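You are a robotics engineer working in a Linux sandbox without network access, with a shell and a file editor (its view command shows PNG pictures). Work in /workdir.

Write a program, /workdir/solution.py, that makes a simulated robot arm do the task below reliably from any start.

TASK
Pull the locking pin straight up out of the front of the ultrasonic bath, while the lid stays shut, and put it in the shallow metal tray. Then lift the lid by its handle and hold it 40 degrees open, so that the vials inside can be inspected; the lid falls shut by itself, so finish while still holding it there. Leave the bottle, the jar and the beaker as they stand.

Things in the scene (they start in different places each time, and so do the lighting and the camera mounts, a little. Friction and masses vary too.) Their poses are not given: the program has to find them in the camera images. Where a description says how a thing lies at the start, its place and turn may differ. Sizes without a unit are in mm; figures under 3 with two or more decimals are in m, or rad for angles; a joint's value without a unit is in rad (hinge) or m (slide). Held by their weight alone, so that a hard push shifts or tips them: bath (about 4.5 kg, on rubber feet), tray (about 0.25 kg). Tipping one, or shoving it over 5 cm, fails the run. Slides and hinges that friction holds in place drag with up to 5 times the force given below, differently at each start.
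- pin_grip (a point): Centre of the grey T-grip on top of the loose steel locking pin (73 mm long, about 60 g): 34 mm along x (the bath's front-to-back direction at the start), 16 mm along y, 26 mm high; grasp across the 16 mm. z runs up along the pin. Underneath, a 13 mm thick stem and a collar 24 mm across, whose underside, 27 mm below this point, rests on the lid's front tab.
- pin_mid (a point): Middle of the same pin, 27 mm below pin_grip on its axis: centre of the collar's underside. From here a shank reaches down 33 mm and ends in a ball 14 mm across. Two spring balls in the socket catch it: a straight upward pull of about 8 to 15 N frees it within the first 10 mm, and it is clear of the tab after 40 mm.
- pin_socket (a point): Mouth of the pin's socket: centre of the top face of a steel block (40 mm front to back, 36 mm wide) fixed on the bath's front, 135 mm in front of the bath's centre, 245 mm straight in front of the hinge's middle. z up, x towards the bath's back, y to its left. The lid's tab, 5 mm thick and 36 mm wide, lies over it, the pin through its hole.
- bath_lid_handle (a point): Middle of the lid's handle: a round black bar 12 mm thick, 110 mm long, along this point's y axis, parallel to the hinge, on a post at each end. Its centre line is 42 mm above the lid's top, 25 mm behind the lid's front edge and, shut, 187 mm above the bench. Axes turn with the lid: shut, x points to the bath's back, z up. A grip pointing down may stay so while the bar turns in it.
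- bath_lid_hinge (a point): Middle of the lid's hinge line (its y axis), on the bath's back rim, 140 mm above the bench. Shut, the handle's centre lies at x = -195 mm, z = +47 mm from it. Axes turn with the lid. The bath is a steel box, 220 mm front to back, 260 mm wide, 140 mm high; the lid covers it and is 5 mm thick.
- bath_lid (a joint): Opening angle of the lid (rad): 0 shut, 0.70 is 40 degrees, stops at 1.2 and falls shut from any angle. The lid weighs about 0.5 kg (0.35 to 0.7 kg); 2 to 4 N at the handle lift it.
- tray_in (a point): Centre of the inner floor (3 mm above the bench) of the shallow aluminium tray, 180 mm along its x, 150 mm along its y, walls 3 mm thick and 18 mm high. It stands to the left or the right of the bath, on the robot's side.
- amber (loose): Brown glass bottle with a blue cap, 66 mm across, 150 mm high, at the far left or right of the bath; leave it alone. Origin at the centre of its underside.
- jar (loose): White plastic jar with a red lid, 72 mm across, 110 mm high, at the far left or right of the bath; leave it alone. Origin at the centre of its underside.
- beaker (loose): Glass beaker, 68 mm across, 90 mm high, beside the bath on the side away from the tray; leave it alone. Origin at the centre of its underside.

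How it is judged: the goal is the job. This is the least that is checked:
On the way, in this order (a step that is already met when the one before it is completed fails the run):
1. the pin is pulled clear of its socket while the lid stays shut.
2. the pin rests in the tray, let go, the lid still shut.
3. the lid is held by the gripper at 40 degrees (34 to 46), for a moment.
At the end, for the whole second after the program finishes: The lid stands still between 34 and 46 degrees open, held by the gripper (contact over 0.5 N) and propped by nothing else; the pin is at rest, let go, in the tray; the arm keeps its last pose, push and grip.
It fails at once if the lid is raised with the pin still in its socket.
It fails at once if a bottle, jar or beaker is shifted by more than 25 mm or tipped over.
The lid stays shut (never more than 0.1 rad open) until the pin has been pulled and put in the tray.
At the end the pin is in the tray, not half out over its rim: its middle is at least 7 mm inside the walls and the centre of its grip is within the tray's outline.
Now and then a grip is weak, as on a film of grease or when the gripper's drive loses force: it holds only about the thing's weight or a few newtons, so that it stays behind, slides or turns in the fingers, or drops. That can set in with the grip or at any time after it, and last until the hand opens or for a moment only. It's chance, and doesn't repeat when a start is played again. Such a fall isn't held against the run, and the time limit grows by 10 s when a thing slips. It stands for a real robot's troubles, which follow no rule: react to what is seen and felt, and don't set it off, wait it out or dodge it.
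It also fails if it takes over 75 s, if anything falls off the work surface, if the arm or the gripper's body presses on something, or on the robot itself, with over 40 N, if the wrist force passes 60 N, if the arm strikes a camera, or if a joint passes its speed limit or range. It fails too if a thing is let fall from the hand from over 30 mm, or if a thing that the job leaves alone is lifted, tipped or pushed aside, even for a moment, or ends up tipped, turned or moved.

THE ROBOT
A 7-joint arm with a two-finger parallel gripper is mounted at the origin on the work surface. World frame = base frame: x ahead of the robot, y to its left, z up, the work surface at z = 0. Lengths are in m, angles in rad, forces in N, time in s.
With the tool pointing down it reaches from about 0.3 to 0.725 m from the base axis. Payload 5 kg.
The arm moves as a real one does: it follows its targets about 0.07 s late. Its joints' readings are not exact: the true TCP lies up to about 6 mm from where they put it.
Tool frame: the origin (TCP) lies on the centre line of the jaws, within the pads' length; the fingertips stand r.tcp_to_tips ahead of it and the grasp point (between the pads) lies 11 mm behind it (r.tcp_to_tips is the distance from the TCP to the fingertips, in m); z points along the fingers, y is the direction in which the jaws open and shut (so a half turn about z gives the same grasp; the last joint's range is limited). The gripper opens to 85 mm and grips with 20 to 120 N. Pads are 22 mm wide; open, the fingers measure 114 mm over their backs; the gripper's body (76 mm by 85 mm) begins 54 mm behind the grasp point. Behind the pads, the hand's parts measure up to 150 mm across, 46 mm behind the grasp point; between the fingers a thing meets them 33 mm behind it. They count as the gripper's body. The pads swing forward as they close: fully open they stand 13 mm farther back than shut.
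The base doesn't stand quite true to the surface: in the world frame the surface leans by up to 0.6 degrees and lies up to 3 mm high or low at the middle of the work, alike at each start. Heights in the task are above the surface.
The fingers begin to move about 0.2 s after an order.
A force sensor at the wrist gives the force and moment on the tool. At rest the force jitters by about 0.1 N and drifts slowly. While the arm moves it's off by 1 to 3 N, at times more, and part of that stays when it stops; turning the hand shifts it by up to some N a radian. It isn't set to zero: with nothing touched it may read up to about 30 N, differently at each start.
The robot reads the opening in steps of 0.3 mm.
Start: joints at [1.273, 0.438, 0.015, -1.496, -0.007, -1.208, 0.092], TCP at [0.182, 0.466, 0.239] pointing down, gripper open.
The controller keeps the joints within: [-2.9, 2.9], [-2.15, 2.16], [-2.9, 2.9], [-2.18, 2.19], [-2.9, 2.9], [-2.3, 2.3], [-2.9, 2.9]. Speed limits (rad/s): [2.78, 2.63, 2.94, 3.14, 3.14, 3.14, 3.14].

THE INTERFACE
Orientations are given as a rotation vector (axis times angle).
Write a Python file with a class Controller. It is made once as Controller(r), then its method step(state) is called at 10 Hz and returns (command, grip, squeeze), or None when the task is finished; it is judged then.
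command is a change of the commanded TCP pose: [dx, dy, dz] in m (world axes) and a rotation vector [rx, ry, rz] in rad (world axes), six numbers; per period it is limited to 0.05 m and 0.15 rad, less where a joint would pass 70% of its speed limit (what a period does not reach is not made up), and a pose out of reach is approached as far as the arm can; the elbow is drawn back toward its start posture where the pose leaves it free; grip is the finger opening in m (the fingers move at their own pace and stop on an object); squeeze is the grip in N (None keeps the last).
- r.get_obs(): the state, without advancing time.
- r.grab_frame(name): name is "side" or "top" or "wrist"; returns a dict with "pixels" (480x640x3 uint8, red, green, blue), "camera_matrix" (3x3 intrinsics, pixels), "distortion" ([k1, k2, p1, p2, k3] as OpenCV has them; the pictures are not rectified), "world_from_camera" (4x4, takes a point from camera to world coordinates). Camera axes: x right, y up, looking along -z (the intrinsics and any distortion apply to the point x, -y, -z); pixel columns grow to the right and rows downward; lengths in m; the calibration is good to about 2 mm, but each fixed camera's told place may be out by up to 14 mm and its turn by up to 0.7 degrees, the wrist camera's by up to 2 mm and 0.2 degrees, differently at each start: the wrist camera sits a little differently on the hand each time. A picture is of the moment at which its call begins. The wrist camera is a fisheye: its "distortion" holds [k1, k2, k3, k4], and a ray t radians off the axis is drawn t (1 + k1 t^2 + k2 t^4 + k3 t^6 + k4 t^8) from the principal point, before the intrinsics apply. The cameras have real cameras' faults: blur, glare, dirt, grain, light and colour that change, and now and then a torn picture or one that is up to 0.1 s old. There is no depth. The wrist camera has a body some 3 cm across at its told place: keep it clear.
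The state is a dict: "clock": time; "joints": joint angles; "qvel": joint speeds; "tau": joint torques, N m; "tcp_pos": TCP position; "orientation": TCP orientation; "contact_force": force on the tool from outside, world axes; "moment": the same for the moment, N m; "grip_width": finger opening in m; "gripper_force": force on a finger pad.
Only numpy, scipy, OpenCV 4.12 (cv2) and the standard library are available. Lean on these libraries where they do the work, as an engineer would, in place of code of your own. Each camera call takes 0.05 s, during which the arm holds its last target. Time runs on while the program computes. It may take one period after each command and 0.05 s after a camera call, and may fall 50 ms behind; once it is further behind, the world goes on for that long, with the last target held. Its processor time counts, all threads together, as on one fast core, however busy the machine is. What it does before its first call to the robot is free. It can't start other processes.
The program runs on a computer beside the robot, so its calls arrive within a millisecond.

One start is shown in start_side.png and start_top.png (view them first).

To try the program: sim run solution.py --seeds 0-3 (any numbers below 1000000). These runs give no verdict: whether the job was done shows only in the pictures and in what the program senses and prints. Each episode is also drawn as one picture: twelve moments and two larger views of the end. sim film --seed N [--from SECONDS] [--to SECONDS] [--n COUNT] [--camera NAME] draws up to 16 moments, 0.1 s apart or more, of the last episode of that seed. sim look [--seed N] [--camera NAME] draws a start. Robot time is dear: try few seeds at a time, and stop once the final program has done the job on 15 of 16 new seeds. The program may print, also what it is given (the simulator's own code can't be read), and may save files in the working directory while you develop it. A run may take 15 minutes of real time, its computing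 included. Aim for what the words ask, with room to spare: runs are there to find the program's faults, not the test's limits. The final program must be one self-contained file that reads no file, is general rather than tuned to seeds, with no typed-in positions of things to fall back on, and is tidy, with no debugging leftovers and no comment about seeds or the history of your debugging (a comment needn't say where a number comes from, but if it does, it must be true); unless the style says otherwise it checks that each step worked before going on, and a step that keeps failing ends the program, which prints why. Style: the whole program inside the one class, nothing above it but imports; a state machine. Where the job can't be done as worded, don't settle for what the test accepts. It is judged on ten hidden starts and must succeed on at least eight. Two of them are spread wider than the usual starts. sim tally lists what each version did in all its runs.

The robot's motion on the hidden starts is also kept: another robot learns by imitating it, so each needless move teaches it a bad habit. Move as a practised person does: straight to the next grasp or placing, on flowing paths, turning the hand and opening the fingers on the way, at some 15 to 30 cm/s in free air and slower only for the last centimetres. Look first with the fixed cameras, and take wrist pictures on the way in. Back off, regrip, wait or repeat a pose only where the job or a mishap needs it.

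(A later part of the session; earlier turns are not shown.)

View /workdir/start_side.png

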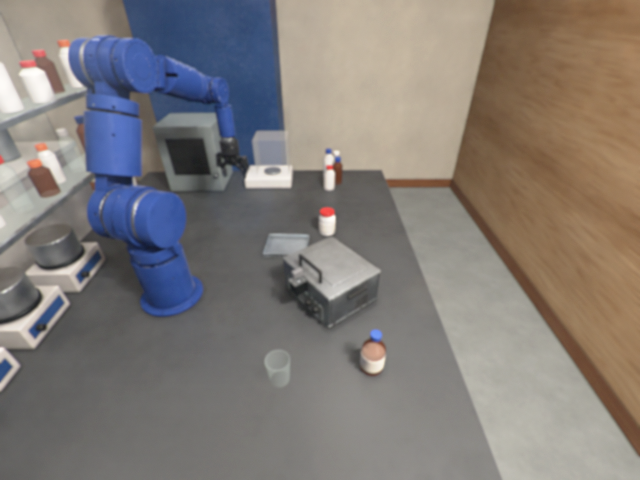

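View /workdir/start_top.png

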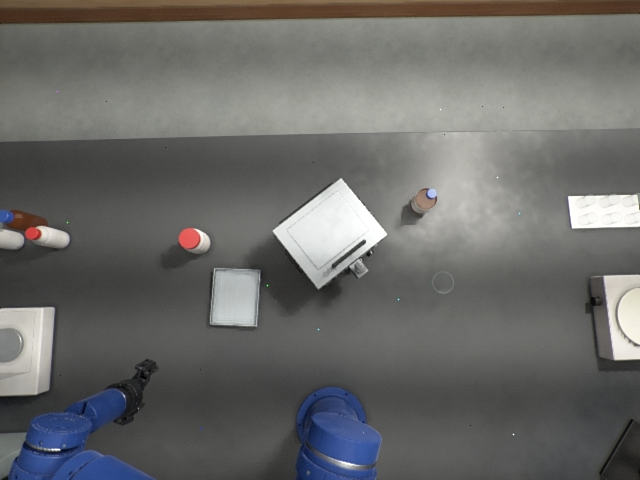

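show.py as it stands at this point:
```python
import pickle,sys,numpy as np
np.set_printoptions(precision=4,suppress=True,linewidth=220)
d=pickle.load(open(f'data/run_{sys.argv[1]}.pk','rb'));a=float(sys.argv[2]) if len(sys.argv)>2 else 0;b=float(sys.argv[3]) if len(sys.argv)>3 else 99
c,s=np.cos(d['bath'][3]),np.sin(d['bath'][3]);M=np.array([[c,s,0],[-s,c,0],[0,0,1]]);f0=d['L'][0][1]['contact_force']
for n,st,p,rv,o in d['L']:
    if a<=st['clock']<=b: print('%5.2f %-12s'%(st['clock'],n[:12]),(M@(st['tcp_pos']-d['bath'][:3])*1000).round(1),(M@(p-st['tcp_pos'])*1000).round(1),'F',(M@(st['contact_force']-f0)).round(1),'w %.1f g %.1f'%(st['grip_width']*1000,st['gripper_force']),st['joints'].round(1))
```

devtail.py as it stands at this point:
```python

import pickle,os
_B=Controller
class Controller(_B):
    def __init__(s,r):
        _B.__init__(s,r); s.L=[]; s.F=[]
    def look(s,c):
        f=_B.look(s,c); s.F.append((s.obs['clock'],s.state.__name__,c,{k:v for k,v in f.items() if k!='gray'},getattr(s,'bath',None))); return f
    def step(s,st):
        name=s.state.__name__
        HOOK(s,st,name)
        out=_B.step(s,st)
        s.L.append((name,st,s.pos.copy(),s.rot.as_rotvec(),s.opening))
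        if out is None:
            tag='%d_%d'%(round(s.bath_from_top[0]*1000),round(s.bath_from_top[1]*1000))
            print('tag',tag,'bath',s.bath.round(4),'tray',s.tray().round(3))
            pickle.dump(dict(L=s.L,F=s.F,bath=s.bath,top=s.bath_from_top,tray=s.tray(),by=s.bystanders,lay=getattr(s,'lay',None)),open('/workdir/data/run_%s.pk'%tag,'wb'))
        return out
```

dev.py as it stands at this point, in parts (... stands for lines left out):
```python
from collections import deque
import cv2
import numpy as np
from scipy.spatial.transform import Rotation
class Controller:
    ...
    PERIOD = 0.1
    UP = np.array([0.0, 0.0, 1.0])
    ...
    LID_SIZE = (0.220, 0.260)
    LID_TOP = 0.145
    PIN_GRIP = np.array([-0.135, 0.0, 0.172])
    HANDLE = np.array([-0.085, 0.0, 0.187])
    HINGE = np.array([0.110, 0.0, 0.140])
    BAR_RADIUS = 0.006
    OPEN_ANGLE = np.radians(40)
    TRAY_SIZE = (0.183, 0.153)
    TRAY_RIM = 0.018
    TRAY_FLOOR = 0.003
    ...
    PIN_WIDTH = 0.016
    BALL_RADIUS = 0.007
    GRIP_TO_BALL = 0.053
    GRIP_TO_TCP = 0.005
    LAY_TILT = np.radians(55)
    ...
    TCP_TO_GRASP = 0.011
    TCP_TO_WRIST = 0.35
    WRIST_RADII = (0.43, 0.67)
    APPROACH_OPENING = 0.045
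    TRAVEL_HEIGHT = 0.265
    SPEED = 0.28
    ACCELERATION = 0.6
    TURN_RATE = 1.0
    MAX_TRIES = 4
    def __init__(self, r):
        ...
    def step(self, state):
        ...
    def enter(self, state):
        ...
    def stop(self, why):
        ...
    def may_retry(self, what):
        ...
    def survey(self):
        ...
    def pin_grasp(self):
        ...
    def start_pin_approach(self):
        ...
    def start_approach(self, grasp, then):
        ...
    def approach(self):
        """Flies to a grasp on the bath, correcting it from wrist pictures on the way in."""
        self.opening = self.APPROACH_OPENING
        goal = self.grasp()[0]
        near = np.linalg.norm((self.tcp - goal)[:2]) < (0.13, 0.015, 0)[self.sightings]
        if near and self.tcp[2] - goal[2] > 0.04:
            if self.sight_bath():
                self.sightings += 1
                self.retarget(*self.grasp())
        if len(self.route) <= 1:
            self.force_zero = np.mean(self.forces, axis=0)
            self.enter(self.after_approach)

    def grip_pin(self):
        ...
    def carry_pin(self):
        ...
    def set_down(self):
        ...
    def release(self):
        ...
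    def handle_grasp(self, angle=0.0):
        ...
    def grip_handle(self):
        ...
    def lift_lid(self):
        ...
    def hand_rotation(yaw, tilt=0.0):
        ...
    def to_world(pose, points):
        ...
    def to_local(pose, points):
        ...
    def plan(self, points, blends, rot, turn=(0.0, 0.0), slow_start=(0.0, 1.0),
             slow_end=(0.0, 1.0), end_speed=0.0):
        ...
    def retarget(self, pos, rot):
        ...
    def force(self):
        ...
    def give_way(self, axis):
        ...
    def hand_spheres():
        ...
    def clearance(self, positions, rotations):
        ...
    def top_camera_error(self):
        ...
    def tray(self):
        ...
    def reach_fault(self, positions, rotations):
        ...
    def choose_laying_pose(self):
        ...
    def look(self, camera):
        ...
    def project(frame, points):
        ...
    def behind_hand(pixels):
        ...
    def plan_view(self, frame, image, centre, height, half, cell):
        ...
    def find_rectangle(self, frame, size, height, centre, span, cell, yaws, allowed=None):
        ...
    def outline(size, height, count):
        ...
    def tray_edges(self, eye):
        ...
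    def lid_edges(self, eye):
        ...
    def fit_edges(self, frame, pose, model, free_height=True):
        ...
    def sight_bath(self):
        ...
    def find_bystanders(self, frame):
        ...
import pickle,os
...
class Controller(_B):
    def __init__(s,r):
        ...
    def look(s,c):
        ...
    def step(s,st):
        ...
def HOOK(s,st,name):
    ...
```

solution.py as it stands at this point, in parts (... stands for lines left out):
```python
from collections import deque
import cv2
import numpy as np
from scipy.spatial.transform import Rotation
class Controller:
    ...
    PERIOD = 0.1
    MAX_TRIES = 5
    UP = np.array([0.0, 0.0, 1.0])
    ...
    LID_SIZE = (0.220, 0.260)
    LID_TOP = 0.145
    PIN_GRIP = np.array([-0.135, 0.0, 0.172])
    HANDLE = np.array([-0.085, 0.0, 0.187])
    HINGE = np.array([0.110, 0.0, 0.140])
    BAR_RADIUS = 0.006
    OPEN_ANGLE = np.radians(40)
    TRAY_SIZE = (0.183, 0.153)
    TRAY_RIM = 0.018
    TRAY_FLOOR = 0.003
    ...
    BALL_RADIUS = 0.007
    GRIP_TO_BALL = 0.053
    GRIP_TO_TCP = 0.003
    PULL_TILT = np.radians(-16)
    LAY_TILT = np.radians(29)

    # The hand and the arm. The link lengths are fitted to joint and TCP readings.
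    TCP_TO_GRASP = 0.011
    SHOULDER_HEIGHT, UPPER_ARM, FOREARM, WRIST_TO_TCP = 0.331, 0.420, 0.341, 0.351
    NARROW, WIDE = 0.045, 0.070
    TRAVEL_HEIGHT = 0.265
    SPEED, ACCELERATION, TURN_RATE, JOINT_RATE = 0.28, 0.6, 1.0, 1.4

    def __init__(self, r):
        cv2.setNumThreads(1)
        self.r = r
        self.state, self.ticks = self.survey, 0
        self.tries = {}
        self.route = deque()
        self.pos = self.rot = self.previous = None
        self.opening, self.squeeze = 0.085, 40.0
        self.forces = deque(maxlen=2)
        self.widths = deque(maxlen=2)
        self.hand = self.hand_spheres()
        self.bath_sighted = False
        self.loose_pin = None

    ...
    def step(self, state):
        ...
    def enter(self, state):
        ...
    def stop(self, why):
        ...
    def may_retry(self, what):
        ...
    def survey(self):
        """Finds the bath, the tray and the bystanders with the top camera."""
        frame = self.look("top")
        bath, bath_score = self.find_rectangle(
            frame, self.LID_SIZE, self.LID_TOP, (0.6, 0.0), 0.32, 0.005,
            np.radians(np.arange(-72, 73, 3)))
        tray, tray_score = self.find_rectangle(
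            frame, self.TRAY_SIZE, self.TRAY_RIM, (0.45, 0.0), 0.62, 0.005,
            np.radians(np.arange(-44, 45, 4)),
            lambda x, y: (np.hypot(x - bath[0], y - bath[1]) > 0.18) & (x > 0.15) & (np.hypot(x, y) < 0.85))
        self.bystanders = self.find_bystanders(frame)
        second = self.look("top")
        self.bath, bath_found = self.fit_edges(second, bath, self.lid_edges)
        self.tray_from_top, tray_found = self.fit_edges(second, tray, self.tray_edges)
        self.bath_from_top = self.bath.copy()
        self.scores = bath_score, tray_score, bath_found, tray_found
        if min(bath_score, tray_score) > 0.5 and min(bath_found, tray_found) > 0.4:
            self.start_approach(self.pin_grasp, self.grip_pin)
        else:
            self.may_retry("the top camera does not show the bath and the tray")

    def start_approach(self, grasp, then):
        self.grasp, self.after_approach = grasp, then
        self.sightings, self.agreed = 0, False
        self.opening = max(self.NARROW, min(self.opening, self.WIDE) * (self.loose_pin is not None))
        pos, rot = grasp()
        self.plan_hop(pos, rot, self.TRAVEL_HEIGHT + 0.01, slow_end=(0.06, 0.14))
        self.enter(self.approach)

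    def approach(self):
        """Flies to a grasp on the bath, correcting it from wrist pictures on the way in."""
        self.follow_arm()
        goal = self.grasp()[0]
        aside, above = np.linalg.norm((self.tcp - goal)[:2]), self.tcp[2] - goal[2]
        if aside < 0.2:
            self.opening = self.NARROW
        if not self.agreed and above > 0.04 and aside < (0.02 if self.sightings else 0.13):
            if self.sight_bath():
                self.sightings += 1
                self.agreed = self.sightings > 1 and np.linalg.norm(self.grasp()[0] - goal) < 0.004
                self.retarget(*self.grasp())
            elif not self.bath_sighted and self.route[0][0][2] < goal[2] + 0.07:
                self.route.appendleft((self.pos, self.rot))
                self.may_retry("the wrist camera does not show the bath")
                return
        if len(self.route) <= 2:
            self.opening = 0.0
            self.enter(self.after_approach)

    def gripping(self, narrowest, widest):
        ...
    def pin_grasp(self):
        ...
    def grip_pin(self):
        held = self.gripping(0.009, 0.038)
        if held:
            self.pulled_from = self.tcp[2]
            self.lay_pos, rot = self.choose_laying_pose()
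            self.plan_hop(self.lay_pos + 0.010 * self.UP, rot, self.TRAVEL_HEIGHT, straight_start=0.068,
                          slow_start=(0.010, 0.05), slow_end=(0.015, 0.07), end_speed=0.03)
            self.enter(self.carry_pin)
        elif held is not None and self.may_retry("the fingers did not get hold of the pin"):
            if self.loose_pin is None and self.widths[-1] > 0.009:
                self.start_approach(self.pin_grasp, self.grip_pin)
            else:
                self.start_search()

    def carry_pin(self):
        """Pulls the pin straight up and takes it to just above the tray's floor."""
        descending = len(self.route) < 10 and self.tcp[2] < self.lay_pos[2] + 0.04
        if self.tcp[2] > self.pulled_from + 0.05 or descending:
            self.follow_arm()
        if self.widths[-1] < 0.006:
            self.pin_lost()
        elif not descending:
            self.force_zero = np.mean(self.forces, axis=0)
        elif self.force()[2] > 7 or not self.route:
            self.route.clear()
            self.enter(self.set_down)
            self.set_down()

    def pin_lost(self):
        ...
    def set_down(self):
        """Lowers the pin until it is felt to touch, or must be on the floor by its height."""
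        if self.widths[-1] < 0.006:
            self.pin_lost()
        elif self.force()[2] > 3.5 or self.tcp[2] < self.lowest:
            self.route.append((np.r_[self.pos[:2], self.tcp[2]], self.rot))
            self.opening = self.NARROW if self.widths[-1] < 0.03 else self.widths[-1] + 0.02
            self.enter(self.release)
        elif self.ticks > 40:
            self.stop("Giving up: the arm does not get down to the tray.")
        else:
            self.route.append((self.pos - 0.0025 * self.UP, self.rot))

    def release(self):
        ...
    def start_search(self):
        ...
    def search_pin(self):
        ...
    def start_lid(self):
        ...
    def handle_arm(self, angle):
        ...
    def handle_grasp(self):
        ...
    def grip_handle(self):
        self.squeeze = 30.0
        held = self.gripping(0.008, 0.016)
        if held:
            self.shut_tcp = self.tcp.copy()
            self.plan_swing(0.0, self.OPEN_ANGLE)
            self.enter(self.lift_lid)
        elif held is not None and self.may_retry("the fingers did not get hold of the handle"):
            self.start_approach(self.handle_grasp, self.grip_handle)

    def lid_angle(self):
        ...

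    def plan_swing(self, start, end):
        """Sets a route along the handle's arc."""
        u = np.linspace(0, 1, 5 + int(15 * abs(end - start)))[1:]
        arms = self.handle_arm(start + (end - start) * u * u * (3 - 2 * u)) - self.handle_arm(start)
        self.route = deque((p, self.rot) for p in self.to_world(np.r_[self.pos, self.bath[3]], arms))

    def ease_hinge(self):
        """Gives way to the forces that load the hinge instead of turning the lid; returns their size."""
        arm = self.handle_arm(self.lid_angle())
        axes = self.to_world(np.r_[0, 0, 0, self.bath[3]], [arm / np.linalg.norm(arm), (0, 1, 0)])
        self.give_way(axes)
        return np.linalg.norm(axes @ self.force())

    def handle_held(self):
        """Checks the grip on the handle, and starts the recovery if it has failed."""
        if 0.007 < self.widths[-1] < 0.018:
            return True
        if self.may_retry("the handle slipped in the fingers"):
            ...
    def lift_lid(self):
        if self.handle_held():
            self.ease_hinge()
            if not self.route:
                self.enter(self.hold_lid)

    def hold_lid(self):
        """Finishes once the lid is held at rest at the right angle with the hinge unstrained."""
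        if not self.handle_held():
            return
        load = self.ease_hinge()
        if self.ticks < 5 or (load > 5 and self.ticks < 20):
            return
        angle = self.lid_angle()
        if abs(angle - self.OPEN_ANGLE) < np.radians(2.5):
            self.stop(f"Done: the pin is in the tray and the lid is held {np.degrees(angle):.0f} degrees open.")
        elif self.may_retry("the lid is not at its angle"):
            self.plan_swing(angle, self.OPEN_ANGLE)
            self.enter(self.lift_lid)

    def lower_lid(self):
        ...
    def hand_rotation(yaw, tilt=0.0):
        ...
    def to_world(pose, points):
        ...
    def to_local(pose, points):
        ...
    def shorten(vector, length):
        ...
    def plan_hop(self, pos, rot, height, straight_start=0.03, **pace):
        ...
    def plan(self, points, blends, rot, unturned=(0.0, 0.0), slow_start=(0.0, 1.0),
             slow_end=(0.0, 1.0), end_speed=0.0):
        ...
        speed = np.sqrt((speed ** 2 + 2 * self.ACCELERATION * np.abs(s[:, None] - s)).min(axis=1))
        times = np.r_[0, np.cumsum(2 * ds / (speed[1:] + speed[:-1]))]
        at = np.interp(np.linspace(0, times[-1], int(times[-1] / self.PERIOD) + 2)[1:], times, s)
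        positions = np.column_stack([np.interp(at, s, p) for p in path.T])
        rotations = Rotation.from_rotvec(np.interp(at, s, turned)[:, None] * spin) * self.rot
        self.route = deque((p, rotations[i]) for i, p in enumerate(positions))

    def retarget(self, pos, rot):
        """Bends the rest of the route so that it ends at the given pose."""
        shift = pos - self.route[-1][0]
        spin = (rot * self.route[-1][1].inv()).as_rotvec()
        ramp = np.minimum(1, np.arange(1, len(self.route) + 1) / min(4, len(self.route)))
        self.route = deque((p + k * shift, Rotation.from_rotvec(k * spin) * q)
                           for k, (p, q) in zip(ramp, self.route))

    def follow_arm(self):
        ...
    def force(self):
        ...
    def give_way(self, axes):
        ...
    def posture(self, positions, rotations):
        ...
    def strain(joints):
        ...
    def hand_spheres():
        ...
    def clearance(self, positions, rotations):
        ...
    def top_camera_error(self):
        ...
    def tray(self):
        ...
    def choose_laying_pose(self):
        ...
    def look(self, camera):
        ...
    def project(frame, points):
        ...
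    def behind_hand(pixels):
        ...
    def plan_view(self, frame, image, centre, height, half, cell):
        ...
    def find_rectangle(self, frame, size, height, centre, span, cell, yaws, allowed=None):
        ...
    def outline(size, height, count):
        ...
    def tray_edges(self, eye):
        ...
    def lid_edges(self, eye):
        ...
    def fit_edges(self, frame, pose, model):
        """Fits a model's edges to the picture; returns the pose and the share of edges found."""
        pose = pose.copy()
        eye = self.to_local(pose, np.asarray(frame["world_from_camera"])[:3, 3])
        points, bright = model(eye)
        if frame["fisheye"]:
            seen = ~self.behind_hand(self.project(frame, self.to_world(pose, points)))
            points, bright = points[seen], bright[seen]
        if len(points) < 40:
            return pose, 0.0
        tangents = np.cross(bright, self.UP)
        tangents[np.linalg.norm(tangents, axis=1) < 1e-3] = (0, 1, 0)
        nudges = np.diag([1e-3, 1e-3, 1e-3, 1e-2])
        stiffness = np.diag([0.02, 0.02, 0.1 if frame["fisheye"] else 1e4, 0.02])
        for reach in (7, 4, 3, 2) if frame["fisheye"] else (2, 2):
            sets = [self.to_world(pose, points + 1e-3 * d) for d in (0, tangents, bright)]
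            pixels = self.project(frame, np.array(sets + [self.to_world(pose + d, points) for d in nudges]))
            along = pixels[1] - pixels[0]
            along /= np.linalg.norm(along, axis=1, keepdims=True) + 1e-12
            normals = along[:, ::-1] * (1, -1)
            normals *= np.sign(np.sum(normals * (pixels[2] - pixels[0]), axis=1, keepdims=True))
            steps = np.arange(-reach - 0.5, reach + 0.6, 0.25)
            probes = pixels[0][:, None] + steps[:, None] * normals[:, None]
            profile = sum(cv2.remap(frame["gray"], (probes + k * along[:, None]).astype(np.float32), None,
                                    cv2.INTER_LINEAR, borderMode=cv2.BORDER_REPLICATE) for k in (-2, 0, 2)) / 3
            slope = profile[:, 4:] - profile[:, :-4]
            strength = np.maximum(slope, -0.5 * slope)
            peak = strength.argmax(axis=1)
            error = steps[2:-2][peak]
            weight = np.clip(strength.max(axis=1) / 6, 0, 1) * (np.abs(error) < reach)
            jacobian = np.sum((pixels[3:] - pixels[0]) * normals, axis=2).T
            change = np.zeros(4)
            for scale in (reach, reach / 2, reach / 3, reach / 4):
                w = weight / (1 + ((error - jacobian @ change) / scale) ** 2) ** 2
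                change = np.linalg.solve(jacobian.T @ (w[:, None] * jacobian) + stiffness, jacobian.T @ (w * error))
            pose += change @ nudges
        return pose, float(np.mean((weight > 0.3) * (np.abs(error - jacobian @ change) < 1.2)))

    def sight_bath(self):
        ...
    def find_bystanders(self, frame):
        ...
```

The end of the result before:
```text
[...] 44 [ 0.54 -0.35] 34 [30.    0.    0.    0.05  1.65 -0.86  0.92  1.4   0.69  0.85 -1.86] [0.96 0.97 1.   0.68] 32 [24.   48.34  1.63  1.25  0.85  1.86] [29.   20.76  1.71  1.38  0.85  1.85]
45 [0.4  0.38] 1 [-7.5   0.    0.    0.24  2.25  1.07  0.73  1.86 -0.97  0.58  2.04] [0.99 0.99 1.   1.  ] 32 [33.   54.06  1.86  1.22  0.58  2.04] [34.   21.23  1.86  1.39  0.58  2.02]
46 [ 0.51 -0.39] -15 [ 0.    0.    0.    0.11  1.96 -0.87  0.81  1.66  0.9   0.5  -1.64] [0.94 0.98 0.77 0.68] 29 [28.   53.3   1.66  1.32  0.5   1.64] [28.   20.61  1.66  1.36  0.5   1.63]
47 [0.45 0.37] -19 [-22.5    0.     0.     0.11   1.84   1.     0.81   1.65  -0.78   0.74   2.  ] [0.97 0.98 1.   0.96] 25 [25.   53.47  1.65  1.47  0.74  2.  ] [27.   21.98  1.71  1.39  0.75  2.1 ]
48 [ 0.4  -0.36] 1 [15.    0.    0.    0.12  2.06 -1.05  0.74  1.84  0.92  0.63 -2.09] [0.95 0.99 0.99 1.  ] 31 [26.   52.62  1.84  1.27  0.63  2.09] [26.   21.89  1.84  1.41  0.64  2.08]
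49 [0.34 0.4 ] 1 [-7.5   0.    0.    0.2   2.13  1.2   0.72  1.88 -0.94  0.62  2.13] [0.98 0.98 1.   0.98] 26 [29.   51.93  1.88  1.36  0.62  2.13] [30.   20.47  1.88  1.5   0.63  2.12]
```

```bash
cd /workdir; python3 - <<'E'
s=open('solution.py').read()
def rep(a,b):
    global s
    assert s.count(a)==1,a
    s=s.replace(a,b)
rep('''        self.opening = max(self.NARROW, min(self.opening, self.WIDE) * (self.loose_pin is not None))
        pos, rot = grasp()
        self.plan_hop(pos, rot, self.TRAVEL_HEIGHT + 0.01, slow_end=(0.06, 0.14))
''','''        self.opening = self.NARROW
        pos, rot = grasp()
        height = self.TRAVEL_HEIGHT + 0.01
        if np.linalg.norm((self.pos - pos)[:2]) < 0.1:
            height = max(self.pos[2], pos[2] + 0.045)
        self.plan_hop(pos, rot, height, slow_end=(0.06, 0.14))
''')
rep('''        if aside < 0.2:
            self.opening = self.NARROW
''','''        if self.widths[-1] < self.NARROW - 0.015 and self.ticks < 10:
            self.pause()
            return
''')
rep('''                self.route.appendleft((self.pos, self.rot))
''','''                self.pause()
''')
rep('''    def retarget(self''','''    def pause(self):
        self.route.appendleft((self.pos, self.rot))

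    def retarget(self''')
rep("self.opening = self.NARROW if self.widths[-1] < 0.03 else self.widths[-1] + 0.02","self.opening = self.NARROW")
rep("else (2, 2)","else (3, 2)")
rep("min(bath_found, tray_found) > 0.4","min(bath_found, tray_found) > 0.3")
open('solution.py','w').write(s)
E
cat > hook_none.py <<'E'
def HOOK(s,st,name):
    if name=='hold_lid' and s.ticks==3: s.look('wrist'); s.look('top')
E
sed -i "s/'tray',s.tray().round(3))/'tray',s.tray().round(3),np.round(s.scores,2),getattr(s,'lay_info',np.zeros(1))[:4].round(2))/" devtail.py
rm data/run_*; cat solution.py devtail.py hook_none.py > dev.py; sim run dev.py --seeds 1-4
```

```text
seed 1: stopped at 75.00 s: out of time (75.0 s)
  peaks (forces smoothed over 0.04 s; joint_speed as a share of its limit): {'wrist_N': 37.92, 'joint_speed': 0.44}
seed 2: stopped at 75.00 s: out of time (75.0 s)
  peaks (forces smoothed over 0.04 s; joint_speed as a share of its limit): {'wrist_N': 33.09, 'joint_speed': 0.39}
seed 3: stopped at 75.00 s: out of time (75.0 s, 0.07 s of it while the program computed)
  peaks (forces smoothed over 0.04 s; joint_speed as a share of its limit): {'wrist_N': 33.59, 'joint_speed': 0.29}
seed 4: stopped at 75.00 s: out of time (75.0 s, 0.07 s of it while the program computed)
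  peaks (forces smoothed over 0.04 s; joint_speed as a share of its limit): {'wrist_N': 43.31, 'joint_speed': 0.34}
seed 1 drawn, picture: /workdir/pics/film_14_1.png
seed 2 drawn, picture: /workdir/pics/film_14_2.png
seed 3 drawn, picture: /workdir/pics/film_14_3.png
seed 4 drawn, picture: /workdir/pics/film_14_4.png
4 run
```

```bash
cd /workdir; python3 - <<'E'
s=open('solution.py').read()
a='''            if not self.route:
                self.enter(self.hold_lid)'''
assert a in s
s=s.replace(a,'''            if len(self.route) == 1:
                self.enter(self.hold_lid)''')
open('solution.py','w').write(s)
s=open('devtail.py').read()
s=s.replace("        s.L.append(","        if st['clock']>CUT: print('CUT',name); out=None\n        s.L.append(").replace("import pickle,os","import pickle,os\nCUT=24")
open('devtail.py','w').write(s)
E
cat solution.py devtail.py hook_none.py > dev.py; sim run dev.py --seeds 3-4
```

```text
seed 3: ran (14.7 s)
  peaks (forces smoothed over 0.04 s; joint_speed as a share of its limit): {'wrist_N': 19.39, 'joint_speed': 0.29}
  printed:
    Done: the pin is in the tray and the lid is held 40 degrees open.
    tag 555_-42 bath [ 0.5515 -0.0379 -0.007  -0.2449] tray [ 0.489 -0.4   -0.007  0.013] [0.95 1.   0.99 0.99] [0.   0.   0.   0.16]
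seed 4: ran (13.4 s)
  peaks (forces smoothed over 0.04 s; joint_speed as a share of its limit): {'wrist_N': 44.93, 'joint_speed': 0.34}
  printed:
    Done: the pin is in the tray and the lid is held 40 degrees open.
    tag 618_105 bath [ 0.6279  0.0992 -0.0042 -0.0945] tray [ 0.465  0.395 -0.004 -0.016] [0.95 1.   0.99 0.96] [-15.     0.     0.     0.13]
seed 3 drawn, picture: /workdir/pics/film_16_3.png
seed 4 drawn, picture: /workdir/pics/film_16_4.png
2 run
```

```bash
cd /workdir; python3 show.py 618_105 1.8 | cut -c1-125
```

View /workdir/pics/film_16_4.png

```text
 1.85 approach     [-198.1   51.8  279. ] [ 35.9 -27.1  -9.3] F [1.1 2.7 0.1] w 45.1 g 0.0 [ 0.5  0.6 -0.2 -1.2  0.2 -1.6  0.
 1.95 approach     [-174.    31.9  279.4] [ 25.8 -19.8 -21. ] F [0.1 0.1 2.8] w 45.1 g 0.0 [ 0.4  0.6 -0.2 -1.1  0.2 -1.6  0.
 2.05 approach     [-155.2   14.9  271.4] [ 14.3  -9.7 -29.9] F [0.8 1.2 1.8] w 45.1 g 0.0 [ 0.4  0.7 -0.2 -1.1  0.2 -1.6  0.
 2.15 approach     [-146.3    2.6  257.9] [  8.1  -0.1 -32.2] F [-2.3  1.1  0.7] w 45.1 g 0.0 [ 0.3  0.7 -0.1 -1.1  0.2 -1.6 
 2.30 approach     [-138.1    0.3  239.2] [  0.8   1.1 -29.1] F [0.3 1.4 0.4] w 45.1 g 0.0 [ 0.3  0.7 -0.1 -1.1  0.2 -1.6  0.
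 2.45 approach     [-138.3    3.3  222.9] [  1.   -2.1 -28.3] F [0.3 0.7 1.4] w 45.1 g 0.0 [ 0.3  0.7 -0.1 -1.1  0.2 -1.6  0.
 2.55 approach     [-137.     3.3  208.6] [ -0.4  -2.4 -29.2] F [-0.2  0.3 -0. ] w 45.1 g 0.0 [ 0.3  0.7 -0.1 -1.1  0.2 -1.5 
 2.65 approach     [-137.9    2.5  192.5] [  0.3  -1.8 -22.1] F [-0.   0.3  1.4] w 45.1 g 0.0 [ 0.3  0.7 -0.1 -1.2  0.1 -1.5 
 2.75 grip_pin     [-138.7    1.9  178.5] [  1.1  -1.1 -11.3] F [-0.5  0.7  0.2] w 45.1 g 0.0 [ 0.3  0.8 -0.1 -1.2  0.1 -1.5 
 2.85 grip_pin     [-138.9    1.5  170.2] [ 1.2 -0.8 -3.1] F [ 0.1  1.  -0.7] w 45.1 g 0.0 [ 0.3  0.8 -0.1 -1.2  0.1 -1.4  0.
 2.95 grip_pin     [-138.2    1.5  167.5] [ 0.6 -0.8 -0.4] F [-0.   1.5 -0.2] w 31.6 g 0.0 [ 0.3  0.8 -0.1 -1.2  0.1 -1.4  0.
 3.05 grip_pin     [-137.8    1.2  166.3] [ 0.2 -0.5  0.8] F [-0.2 -1.4  1.2] w 16.6 g 0.7 [ 0.3  0.8 -0.1 -1.2  0.1 -1.4  0.
 3.15 grip_pin     [-137.9    0.7  165.6] [ 0.3 -0.1  3.9] F [-0.5  2.4 29.4] w 15.5 g 46.6 [ 0.3  0.8 -0.  -1.2  0.1 -1.4  0
 3.25 carry_pin    [-137.8    0.8  166. ] [ 0.1 -0.1  7.2] F [-2.3  1.4 11.4] w 15.5 g 44.1 [ 0.3  0.8 -0.  -1.2  0.1 -1.4  0
 3.35 carry_pin    [-136.9    0.8  167.2] [-0.7 -0.1 12.5] F [ 0.5 -1.7 -2.8] w 15.2 g 42.4 [ 0.3  0.8 -0.  -1.2  0.1 -1.4  0
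 3.45 carry_pin    [-137.1    0.7  171. ] [-0.5 -0.  20.6] F [ 5.7 -0.5 -8.6] w 15.2 g 41.8 [ 0.3  0.7 -0.  -1.2  0.1 -1.4  0
 3.55 carry_pin    [-139.5    0.1  179.7] [ 1.9  0.6 29.2] F [ 6.8  0.5 -4. ] w 15.2 g 42.5 [ 0.3  0.7 -0.  -1.2  0.1 -1.5  0
 3.65 carry_pin    [-139.9    0.4  195.4] [ 2.2  0.2 36. ] F [-1.2  1.6 -3.4] w 15.2 g 42.6 [ 0.2  0.7 -0.  -1.2  0.1 -1.5  0
 3.75 carry_pin    [-139.5    0.6  215. ] [ 1.3  2.4 35.5] F [ 0.5  0.5 -0.3] w 15.2 g 42.6 [ 0.2  0.7  0.  -1.2  0.1 -1.5  0
 3.85 carry_pin    [-137.8    1.7  236.5] [-2.3  9.6 26.2] F [-0.   0.3  0.7] w 15.2 g 42.7 [ 0.2  0.7  0.  -1.1  0.1 -1.6  0
 3.95 carry_pin    [-137.2    3.4  254.3] [-6.2 22.6 14.3] F [-0.5 -0.5 -0.8] w 15.2 g 42.7 [ 0.2  0.6  0.  -1.1  0.1 -1.6  0
 4.05 carry_pin    [-138.9   11.7  267.2] [-9.5 35.4  2. ] F [ 0.1 -0.2 -2.2] w 15.2 g 42.7 [ 0.3  0.6  0.  -1.1  0.1 -1.6  0
 4.15 carry_pin    [-142.2   29.2  273.3] [-12.1  43.8  -4.1] F [-0.  -2.  -0.4] w 15.2 g 42.7 [ 0.3  0.6  0.  -1.1  0.1 -1.6
 4.25 carry_pin    [-148.4   54.1  272. ] [-12.   45.2  -2.8] F [ 0.1 -0.9 -3.6] w 15.2 g 42.7 [ 0.4  0.6  0.  -1.2  0.1 -1.5
 4.35 carry_pin    [-156.5   83.2  270.8] [-10.   42.4  -1.6] F [-0.3  0.8 -2.8] w 15.2 g 42.6 [ 0.4  0.6  0.  -1.2  0.  -1.5
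 4.45 carry_pin    [-163.3  110.6  271.4] [-9.3 41.4 -2.7] F [-0.  -0.9 -0.8] w 15.2 g 42.6 [ 0.5  0.5  0.  -1.3  0.  -1.4  0
 4.55 carry_pin    [-169.2  136.6  272.1] [-9.3 41.5 -6.6] F [-0.   2.2 -3. ] w 15.2 g 42.6 [ 0.6  0.5 -0.  -1.3 -0.  -1.4  0
 4.65 carry_pin    [-175.2  163.   271.3] [ -9.2  40.5 -12.9] F [ 2.4  0.5 -1. ] w 15.2 g 42.7 [ 0.7  0.5 -0.  -1.3 -0.  -1.3
 4.75 carry_pin    [-181.3  189.5  268.2] [ -8.5  37.6 -21.6] F [ 2.4 -0.6  0.5] w 15.2 g 42.6 [ 0.7  0.5 -0.  -1.4 -0.1 -1.2
 4.85 carry_pin    [-187.1  215.5  263.9] [ -7.5  31.9 -34.4] F [1.7 2.4 2.8] w 15.2 g 42.7 [ 0.8  0.5 -0.1 -1.4 -0.1 -1.2  1
 4.95 carry_pin    [-192.5  239.3  252.2] [ -5.6  23.6 -44.4] F [-1.7  2.1  0. ] w 15.2 g 42.7 [ 0.9  0.5 -0.1 -1.4 -0.2 -1.1
 5.05 carry_pin    [-197.5  259.   232.8] [ -3.1  14.3 -49.7] F [ 0.3  3.7 -1.9] w 15.2 g 42.7 [ 1.   0.6 -0.1 -1.4 -0.3 -1. 
 5.15 carry_pin    [-201.4  273.4  208.6] [ -0.6   5.9 -51.8] F [-0.6  4.2 -0.8] w 15.2 g 42.7 [ 1.1  0.6 -0.2 -1.5 -0.3 -0.9
 5.25 carry_pin    [-203.8  282.3  182.2] [  1.3  -0.6 -52.3] F [ 1.9  1.3 -2.3] w 15.2 g 42.7 [ 1.1  0.7 -0.2 -1.5 -0.3 -0.8
 5.35 carry_pin    [-204.9  286.9  154.9] [  2.4  -5.  -49.4] F [-2.2  0.5 -1.6] w 15.2 g 42.7 [ 1.2  0.7 -0.2 -1.6 -0.4 -0.8
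 5.45 carry_pin    [-205.5  287.9  127.7] [  2.9  -5.9 -41. ] F [-1.4  0.2 -3. ] w 15.2 g 42.7 [ 1.2  0.8 -0.3 -1.6 -0.4 -0.7
 5.55 carry_pin    [-205.8  286.   103.4] [  3.2  -4.1 -29.8] F [-0.1  0.8 -2.5] w 15.2 g 42.7 [ 1.3  0.8 -0.3 -1.6 -0.4 -0.6
 5.65 carry_pin    [-205.9  285.7   84.9] [  3.4  -3.8 -19.3] F [ 0.8  1.6 -1.5] w 15.2 g 42.7 [ 1.3  0.9 -0.3 -1.6 -0.4 -0.6
 5.75 carry_pin    [-206.   287.5   73. ] [  3.5  -5.6 -14.2] F [ 0.8  1.3 -0.7] w 15.2 g 42.7 [ 1.3  0.9 -0.3 -1.6 -0.4 -0.6
 5.85 carry_pin    [-203.8  285.8   66. ] [  1.3  -3.9 -12.6] F [-1.   0.6 -1.2] w 15.2 g 42.7 [ 1.3  0.9 -0.3 -1.6 -0.4 -0.5
 5.95 carry_pin    [-201.3  283.1   60.2] [-1.2 -1.2 -9.2] F [-0.1  0.2 -1.4] w 15.2 g 42.7 [ 1.3  0.9 -0.3 -1.6 -0.4 -0.5  1
 6.05 set_down     [-201.1  282.    54.5] [-1.4 -0.1 -6. ] F [ 0.6  1.  -1.6] w 15.2 g 42.7 [ 1.3  1.  -0.3 -1.6 -0.4 -0.5  1
 6.15 set_down     [-201.9  282.5   51. ] [-0.6 -0.5 -5. ] F [ 0.2  1.1 -1.7] w 15.2 g 42.7 [ 1.3  1.  -0.3 -1.6 -0.4 -0.5  1
 6.25 set_down     [-202.1  283.1   48.9] [-0.4 -1.2 -5.4] F [-0.3  0.8 -0.9] w 15.2 g 42.7 [ 1.3  1.  -0.4 -1.6 -0.4 -0.5  1
 6.35 set_down     [-202.1  282.9   46.5] [-0.4 -0.9 -5.5] F [-1.2  0.5  0. ] w 15.2 g 42.7 [ 1.3  1.  -0.4 -1.6 -0.4 -0.5  1
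 6.45 set_down     [-201.4  282.3   44.8] [-1.2 -0.3  0. ] F [-7.3  1.1 25.5] w 15.5 g 46.7 [ 1.3  1.  -0.4 -1.6 -0.4 -0.5  1
 6.55 release      [-200.8  281.6   44. ] [-1.8  0.3  0.7] F [ 3.7  2.3 15.5] w 15.5 g 44.8 [ 1.3  1.  -0.4 -1.6 -0.4 -0.5  1
 6.65 release      [-201.   281.4   43.8] [-1.5  0.5  0.9] F [ 1.9  1.2 13.6] w 15.5 g 44.6 [ 1.3  1.  -0.4 -1.6 -0.4 -0.5  1
 6.75 release      [-201.7  281.1   43.3] [-0.8  0.8  1.5] F [ 0.1  1.1 -0. ] w 28.8 g 0.0 [ 1.3  1.  -0.4 -1.6 -0.4 -0.5  1.
 6.85 release      [-202.  281.   43.] [-0.5  0.9  5.1] F [ 0.2  1.  -0.1] w 43.4 g 0.0 [ 1.3  1.  -0.4 -1.6 -0.4 -0.5  1.7]
 6.95 approach     [-202.7  280.8   42.9] [ 0.2  1.1 13.7] F [ 0.5  1.7 -0.1] w 45.1 g 0.0 [ 1.3  1.  -0.4 -1.6 -0.4 -0.5  1.
 7.05 approach     [-202.9  278.3   46.7] [ 0.4  3.7 24.7] F [ 0.1  0.8 -0.8] w 45.1 g 0.0 [ 1.3  1.  -0.4 -1.6 -0.4 -0.5  1.
 7.15 approach     [-202.3  277.2   58.9] [-0.3  4.8 33.3] F [ 0.4 -0.6 -1.9] w 45.1 g 0.0 [ 1.3  0.9 -0.4 -1.6 -0.4 -0.5  1.
 7.25 approach     [-201.9  277.9   79. ] [-0.6  4.  39.6] F [-0.2  0.3 -1.4] w 45.1 g 0.0 [ 1.3  0.9 -0.4 -1.6 -0.4 -0.6  1.
 7.35 approach     [-203.2  279.2  102.6] [ 0.9  2.3 43.9] F [ 1.2 -0.3 -0.6] w 45.1 g 0.0 [ 1.3  0.9 -0.3 -1.6 -0.4 -0.6  1.
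 7.45 approach     [-203.9  280.9  130.1] [ 2.9 -2.6 44.1] F [-0.7  1.5 -0.5] w 45.1 g 0.0 [ 1.2  0.8 -0.3 -1.5 -0.4 -0.7  1.
 7.55 approach     [-203.3  281.   159. ] [ 5.1 -9.8 41.8] F [0.7 1.2 1.2] w 45.1 g 0.0 [ 1.2  0.8 -0.3 -1.5 -0.3 -0.8  1.7]
 7.65 approach     [-201.5  277.2  186.7] [  8.1 -17.6  38.6] F [-0.2  4.5  1.2] w 45.1 g 0.0 [ 1.2  0.7 -0.3 -1.4 -0.3 -0.9 
 7.75 approach     [-198.1  269.   212.5] [ 11.2 -25.3  32.8] F [ 0.7  0.9 -0.1] w 45.1 g 0.0 [ 1.2  0.7 -0.3 -1.4 -0.3 -1.  
 7.85 approach     [-192.6  256.3  235.6] [ 13.7 -32.   24.6] F [0.9 1.4 1.1] w 45.1 g 0.0 [ 1.1  0.7 -0.3 -1.3 -0.2 -1.1  1.
 7.95 approach     [-185.4  239.2  254. ] [ 15.2 -36.3  16.1] F [-0.9  4.7 -0. ] w 45.1 g 0.0 [ 1.1  0.6 -0.3 -1.3 -0.2 -1.2 
 8.05 approach     [-177.1  218.8  267.2] [ 16.1 -38.6   8.8] F [1.3 0.4 1.4] w 45.1 g 0.0 [ 1.   0.6 -0.3 -1.3 -0.2 -1.2  1.
 8.15 approach     [-168.3  196.8  275.6] [ 16.9 -40.1   3.2] F [ 0.6 -2.1  1.3] w 45.1 g 0.0 [ 1.   0.6 -0.3 -1.3 -0.1 -1.2 
 8.25 approach     [-159.1  173.9  280.1] [ 17.7 -41.7  -0.9] F [1.4 1.9 1.6] w 45.1 g 0.0 [ 0.9  0.6 -0.3 -1.2 -0.1 -1.3  1.
 8.35 approach     [-149.4  150.2  281.8] [ 18.5 -43.4  -2.6] F [-0.1  3.1  0.4] w 45.1 g 0.0 [ 0.8  0.6 -0.3 -1.2 -0.  -1.3 
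 8.45 approach     [-139.4  125.   281.9] [ 19.  -43.9  -2.7] F [-2.   1.4  1.1] w 45.1 g 0.0 [ 0.8  0.6 -0.3 -1.2 -0.  -1.3 
 8.55 approach     [-128.7   98.4  281.8] [ 19.5 -43.2  -1.3] F [-2.2  0.8 -1.2] w 45.1 g 0.0 [ 0.7  0.6 -0.3 -1.2  0.  -1.3 
 8.70 approach     [-116.3   68.9  282.8] [ 17.3 -37.   -6.6] F [ 0.5  2.2 -0.8] w 45.1 g 0.0 [ 0.6  0.6 -0.3 -1.2  0.1 -1.3 
 8.80 approach     [-107.3   50.4  284.9] [ 15.7 -34.9 -19.3] F [2.5 2.5 0.7] w 45.1 g 0.0 [ 0.5  0.6 -0.2 -1.2  0.1 -1.4  1.
 8.90 approach     [-96.   26.7 282.4] [  9.2 -21.1 -32.7] F [ 1.6  2.4 -0.1] w 45.1 g 0.0 [ 0.5  0.6 -0.2 -1.2  0.1 -1.4  1.
 9.00 approach     [-88.5  10.  272.8] [  3.2  -8.5 -39.5] F [ 2.1 -0.1  0.1] w 45.1 g 0.0 [ 0.4  0.6 -0.2 -1.2  0.1 -1.3  1.
 9.15 approach     [-84.5   2.3 251.7] [ -0.5  -2.1 -33.6] F [1.8 0.4 2.3] w 45.1 g 0.0 [ 0.4  0.6 -0.2 -1.2  0.1 -1.3  1.8]
 9.30 approach     [-85.7   3.  231.8] [  0.8  -3.  -29. ] F [1.8 1.4 0.5] w 45.1 g 0.0 [ 0.4  0.6 -0.2 -1.2  0.1 -1.3  1.8]
 9.40 approach     [-84.7   3.4 217.7] [ -0.3  -3.7 -29.7] F [0.5 1.4 0. ] w 45.1 g 0.0 [ 0.4  0.6 -0.2 -1.3  0.1 -1.2  1.8]
 9.50 approach     [-85.7   3.5 201.7] [  0.7  -3.5 -22.4] F [ 1.1  0.4 -0.2] w 45.1 g 0.0 [ 0.4  0.7 -0.2 -1.3  0.1 -1.2  1.
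 9.60 grip_handle  [-86.8   3.9 187.7] [  1.8  -3.9 -11.7] F [ 0.3  1.4 -0.2] w 45.1 g 0.0 [ 0.4  0.7 -0.2 -1.3  0.1 -1.2  1.
 9.70 grip_handle  [-86.5   3.  179.4] [ 1.5 -3.  -3.4] F [0.5 0.7 0.1] w 45.1 g 0.0 [ 0.4  0.7 -0.2 -1.3  0.1 -1.1  1.9]
 9.80 grip_handle  [-85.8   2.2 176.4] [ 0.8 -2.2 -0.4] F [1.  0.4 0.2] w 31.9 g 0.0 [ 0.4  0.7 -0.2 -1.3  0.1 -1.1  1.9]
 9.90 grip_handle  [-85.3   1.1 175.1] [ 0.3 -1.1  0.9] F [0.  0.4 0.1] w 16.6 g 0.0 [ 0.4  0.7 -0.2 -1.3  0.1 -1.1  1.9]
10.00 grip_handle  [-85.8   0.8 174.2] [-0.4 -0.8  1.8] F [-20.8   4.   46.6] w 11.0 g 30.6 [ 0.4  0.7 -0.1 -1.3  0.1 -1.1  1
10.10 grip_handle  [-86.    0.8 174.4] [ 0.3 -0.8  3.6] F [-3.5  4.8 26. ] w 11.0 g 29.2 [ 0.4  0.7 -0.1 -1.3  0.1 -1.1  1.9]
10.20 lift_lid     [-86.    0.8 174.6] [ 1.8 -0.8  8.9] F [3.3 3.3 3.2] w 11.0 g 29.2 [ 0.4  0.7 -0.1 -1.4  0.1 -1.1  1.9]
10.30 lift_lid     [-85.7   0.9 175.5] [ 4.  -0.7 16.4] F [-1.7  3.2 -3.6] w 11.0 g 29.4 [ 0.3  0.7 -0.1 -1.4  0.1 -1.1  1.9]
10.40 lift_lid     [-84.7   0.7 180.3] [ 7.4 -0.3 22. ] F [ 8.3  6.5 -7.8] w 11.0 g 29.3 [ 0.3  0.7 -0.1 -1.3  0.1 -1.1  1.9]
10.50 lift_lid     [-81.6   0.7 190.7] [ 9.5 -0.3 23.6] F [ 1.7  2.2 -6.9] w 11.0 g 29.4 [ 0.3  0.7 -0.1 -1.3  0.1 -1.2  1.9]
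10.60 lift_lid     [-77.6   0.6 202.1] [12.  -0.2 24.9] F [-1.6  1.4 -5.4] w 11.0 g 29.4 [ 0.3  0.6 -0.1 -1.3  0.1 -1.2  1.9]
10.70 lift_lid     [-72.5   0.5 214.2] [14.6 -0.1 25.5] F [-4.5  1.  -3.3] w 11.0 g 29.4 [ 0.3  0.6 -0.1 -1.3  0.  -1.3  1.9]
10.80 lift_lid     [-65.7   0.5 227.7] [16.3 -0.  24.2] F [-5.7 -0.8 -2.5] w 11.0 g 29.4 [ 0.3  0.6 -0.1 -1.2  0.  -1.3  1.9]
10.90 lift_lid     [-56.2   0.4 243.6] [16.1  0.  19.3] F [-1.2 -1.5 -5.6] w 11.0 g 29.2 [ 0.3  0.6 -0.  -1.2  0.  -1.3  1.9]
11.00 lift_lid     [-45.5   0.3 258.6] [14.7  0.1 13.4] F [ 7.2  0.2 -9.6] w 10.7 g 29.2 [ 0.3  0.7 -0.  -1.1  0.  -1.4  1.9]
11.10 lift_lid     [-36.2   0.2 269.3] [13.9  0.2 10.1] F [ 2.4 -0.  -7.5] w 10.7 g 29.4 [ 0.2  0.7 -0.  -1.  -0.  -1.4  1.9]
11.20 lift_lid     [-28.2   0.1 277.2] [12.4  0.2  8.1] F [-7.7 -1.6  2.7] w 10.7 g 30.3 [ 0.2  0.7  0.  -1.  -0.  -1.5  1.9]
11.30 lift_lid     [-20.9   0.1 283.8] [9.1 0.2 5.7] F [-13.5  -2.    9.8] w 10.7 g 30.9 [ 0.2  0.7  0.  -0.9 -0.  -1.5  1.9]
11.40 lift_lid     [-14.9   0.1 288.9] [4.3 0.1 2.3] F [-10.5  -1.8   7. ] w 10.7 g 30.4 [ 0.2  0.7  0.1 -0.9 -0.  -1.5  1.9]
11.50 hold_lid     [-11.2   0.1 292. ] [ 0.3  0.  -0.5] F [-6.6 -3.   4.1] w 10.7 g 30.1 [ 0.2  0.7  0.1 -0.9 -0.  -1.5  1.9]
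11.60 hold_lid     [-10.4   0.1 292.7] [-0.7 -0.  -0.8] F [-8.1 -2.3  5.4] w 10.7 g 30.2 [ 0.2  0.7  0.1 -0.9 -0.1 -1.6  1.9]
11.70 hold_lid     [-10.4   0.1 292.6] [-1.1 -0.1 -0.1] F [-10.6  -1.9   8.6] w 10.7 g 30.5 [ 0.2  0.7  0.1 -0.9 -0.1 -1.6  1
11.80 hold_lid     [-10.5   0.1 292.4] [-1.7 -0.2  0.9] F [-13.5  -3.   13.3] w 10.7 g 30.9 [ 0.2  0.7  0.1 -0.9 -0.1 -1.6  1
12.00 hold_lid     [-10.6   0.1 292.2] [-2.3 -0.3  2.1] F [-15.3  -2.1  16.1] w 10.7 g 31.2 [ 0.2  0.7  0.1 -0.9 -0.1 -1.6  1
12.10 hold_lid     [-11.2   0.1 292.3] [-1.7 -0.2  2.1] F [-2.9 -1.8 -0.8] w 10.7 g 29.5 [ 0.2  0.7  0.1 -0.9 -0.1 -1.6  1.9]
```

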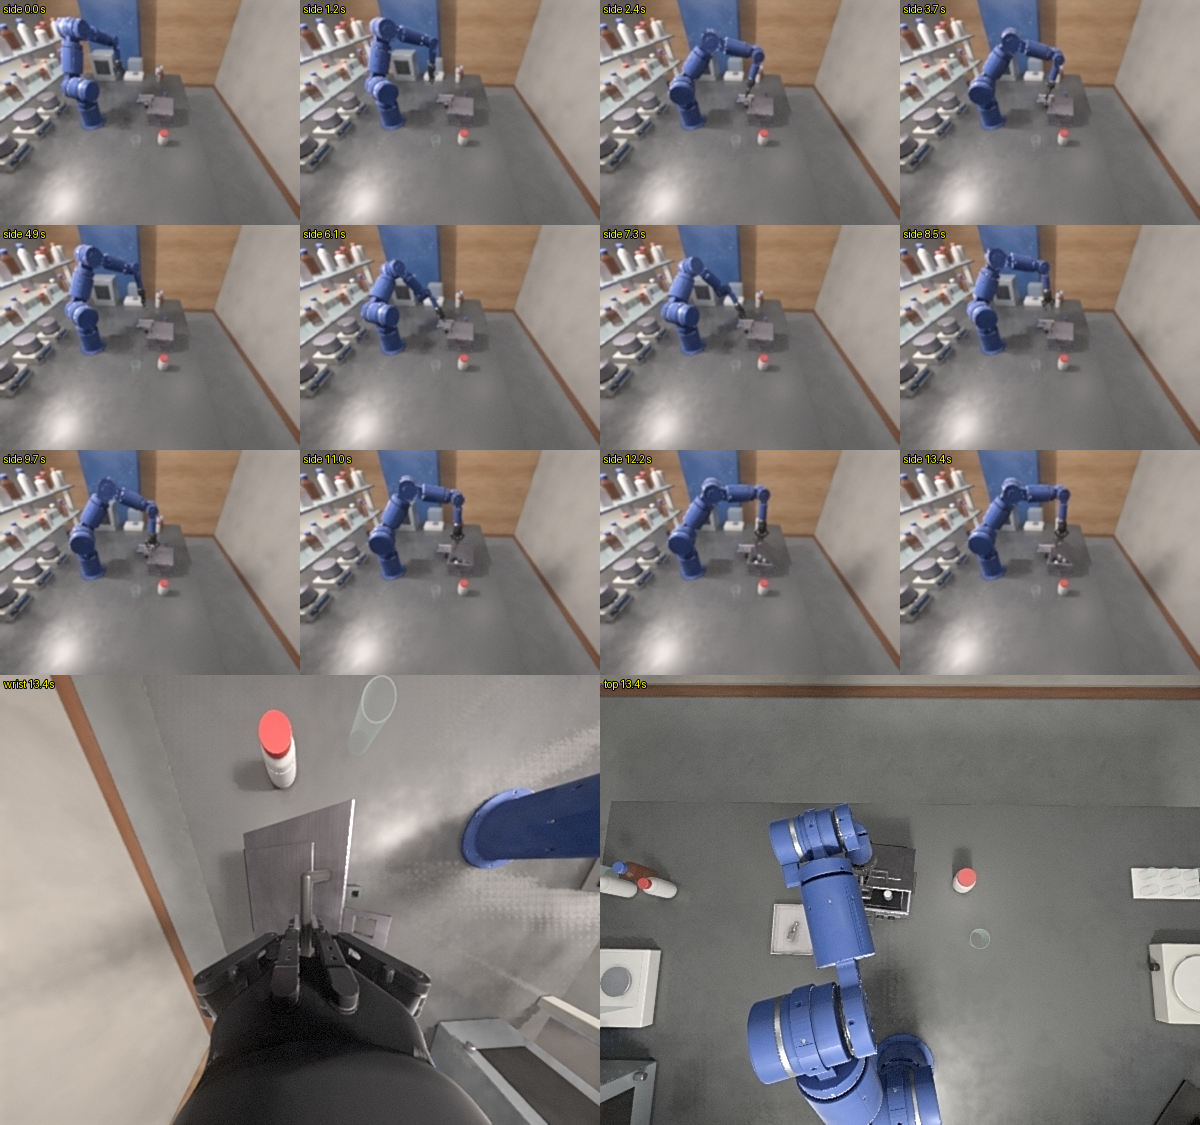

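```bash
cd /workdir; cat > ed.py <<'E'
class Ed:
    def __init__(s,f='solution.py'): s.f=f; s.s=open(f).read()
    def __call__(s,a,b):
        assert s.s.count(a)==1,(s.s.count(a),a)
        s.s=s.s.replace(a,b); open(s.f,'w').write(s.s)
E
python3 - <<'E'
from ed import Ed
rep=Ed()
rep("self.opening, self.squeeze = 0.085, 40.0","self.opening, self.squeeze = 0.085, self.LIGHT")
rep("    TRAVEL_HEIGHT = 0.265\n","    LIGHT, FIRM = 20.0, 45.0\n    TRAVEL_HEIGHT = 0.265\n")
rep("height, slow_end=(0.06, 0.14))","height, slow_end=(0.018, 0.07))")
rep('''        if len(self.route) <= 2:
            self.opening = 0.0''','''        if len(self.route) <= 1:
            self.opening, self.squeeze = 0.0, self.LIGHT''')
rep("            self.pulled_from = self.tcp[2]\n","            self.pulled_from, self.squeeze = self.tcp[2], self.FIRM\n")
rep('''        if self.tcp[2] > self.pulled_from + 0.05 or descending:
            self.follow_arm()
''','''        if self.squeeze == self.FIRM and self.tcp[2] < self.pulled_from + 0.04:
            self.give_way(self.rot.apply([[0, 1, 0]]))
        else:
            self.squeeze = self.LIGHT
            self.follow_arm()
''')
rep('''        elif not descending:
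            self.force_zero = np.mean(self.forces, axis=0)
        elif self.force()[2] > 7 or not self.route:
''','''        elif not descending:
            if self.squeeze == self.LIGHT:
                self.force_zero = np.mean(self.forces, axis=0)
        elif self.force()[2] > 8 or not self.route:
''')
rep("        self.squeeze = 30.0\n","")
rep("5 + int(15 * abs","5 + int(22 * abs")
rep('''    def ease_hinge(self):
        """Gives way to the forces that load the hinge instead of turning the lid; returns their size."""
        arm = self.handle_arm(self.lid_angle())
        axes = self.to_world(np.r_[0, 0, 0, self.bath[3]], [arm / np.linalg.norm(arm), (0, 1, 0)])
        self.give_way(axes)
        return np.linalg.norm(axes @ self.force())
''','''    def hinge_axes(self):
        """The two directions in which a force loads the hinge instead of turning the lid."""
        arm = self.handle_arm(self.lid_angle())
        return self.to_world(np.r_[0, 0, 0, self.bath[3]], [arm / np.linalg.norm(arm), (0, 1, 0)])
''')
rep('''            self.ease_hinge()
            if len(self.route) == 1:
''','''            self.give_way(self.hinge_axes())
            if len(self.route) == 1:
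                self.calm = 0
''')
rep('''        load = self.ease_hinge()
        if self.ticks < 5 or (load > 5 and self.ticks < 20):
            return
''','''        axes = self.hinge_axes()
        load = axes @ self.force()
        relief = self.shorten(1.5e-4 * (load - self.shorten(load, 4.0)), 0.002)
        self.route.append((self.pos + (axes @ (self.tcp - self.pos) + relief) @ axes, self.rot))
        self.calm = self.calm + 1 if np.linalg.norm(load) < 8 else 0
        if self.calm < 4 and self.ticks < 20:
            return
''')
rep('''        self.ease_hinge()
''','''        self.give_way(self.hinge_axes())
''')
E
cat > hook_drop.py <<'E'
def HOOK(s,st,name):
    if not hasattr(s,'dropat'): s.dropat=None; s.k=0
    if name=='carry_pin' and s.k<3:
        if s.dropat is None: s.dropat=DROP(s)
        if s.ticks>=s.dropat:
            s.k+=1; s.opening=0.026 if s.k<3 else 0.0
    if name=='hold_lid' and s.ticks==2: s.look('wrist'); s.look('top')
def DROP(s): return 6+int(s.bath_from_top[0]*1e5)%14
E
rm data/run_*; cat solution.py devtail.py hook_drop.py > dev.py; sim run dev.py --seeds 0-5
```

```text
seed 0: ran (7.85 s)
  peaks (forces smoothed over 0.04 s; joint_speed as a share of its limit): {'wrist_N': 13.44, 'joint_speed': 0.26}
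  printed:
    5.1 s: the pin slipped from the fingers.
    searched
    tag 627_-106 bath [ 0.6162 -0.1106 -0.0023 -0.2525] tray [ 0.506 -0.396 -0.002 -0.157] [0.99 0.99 1.   1.  ] [0.  0.  0.  0.1]
seed 1: ran (8.45 s)
  peaks (forces smoothed over 0.04 s; joint_speed as a share of its limit): {'wrist_N': 12.85, 'joint_speed': 0.44}
  printed:
    5.7 s: the pin slipped from the fingers.
    searched
    tag 622_57 bath [ 0.6301  0.0362 -0.003   0.4724] tray [ 0.358  0.342 -0.003  0.006] [0.99 0.99 1.   0.92] [-15.     0.     0.     0.21]
seed 2: ran (8.45 s)
  peaks (forces smoothed over 0.04 s; joint_speed as a share of its limit): {'wrist_N': 11.58, 'joint_speed': 0.39}
  printed:
    5.7 s: the pin slipped from the fingers.
    searched
    tag 613_31 bath [ 0.5986  0.0244 -0.0007 -0.2919] tray [ 0.557 -0.241 -0.001 -0.109] [0.98 0.98 1.   1.  ] [15.    0.    0.    0.07]
seed 3: ran (11.1 s)
  peaks (forces smoothed over 0.04 s; joint_speed as a share of its limit): {'wrist_N': 22.81, 'joint_speed': 0.38}
  printed:
    4.2 s: the pin slipped from the fingers.
    8.3 s: the pin slipped from the fingers.
    searched
    tag 555_-42 bath [ 0.5518 -0.0367 -0.0044 -0.2426] tray [ 0.489 -0.399 -0.004  0.013] [0.95 1.   0.99 0.99] [0.   0.   0.   0.16]
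seed 4: ran (8.5 s)
  peaks (forces smoothed over 0.04 s; joint_speed as a share of its limit): {'wrist_N': 12.3, 'joint_speed': 0.38}
  printed:
    5.5 s: the pin slipped from the fingers.
    searched
    tag 618_105 bath [ 0.6249  0.1004 -0.0061 -0.0926] tray [ 0.462  0.396 -0.006 -0.016] [0.95 1.   0.99 0.96] [-15.     0.     0.     0.13]
seed 5: ran (7.92 s, 0.07 s of it while the program computed)
  peaks (forces smoothed over 0.04 s; joint_speed as a share of its limit): {'wrist_N': 18.49, 'joint_speed': 0.42}
  printed:
    5.2 s: the pin slipped from the fingers.
    searched
    tag 609_26 bath [ 0.6121  0.0217 -0.0033  0.2019] tray [ 0.392 -0.245 -0.003 -0.078] [0.96 0.99 1.   0.91] [ 3.0e+01  0.0e+00 -2.0e-02  1.6e-01]
seed 0 drawn, picture: /workdir/pics/film_22_0.png
seed 1 drawn, picture: /workdir/pics/film_22_1.png
seed 2 drawn, picture: /workdir/pics/film_22_2.png
seed 3 drawn, picture: /workdir/pics/film_22_3.png
seed 4 drawn, picture: /workdir/pics/film_22_4.png
seed 5 drawn, picture: /workdir/pics/film_22_5.png
6 run
```

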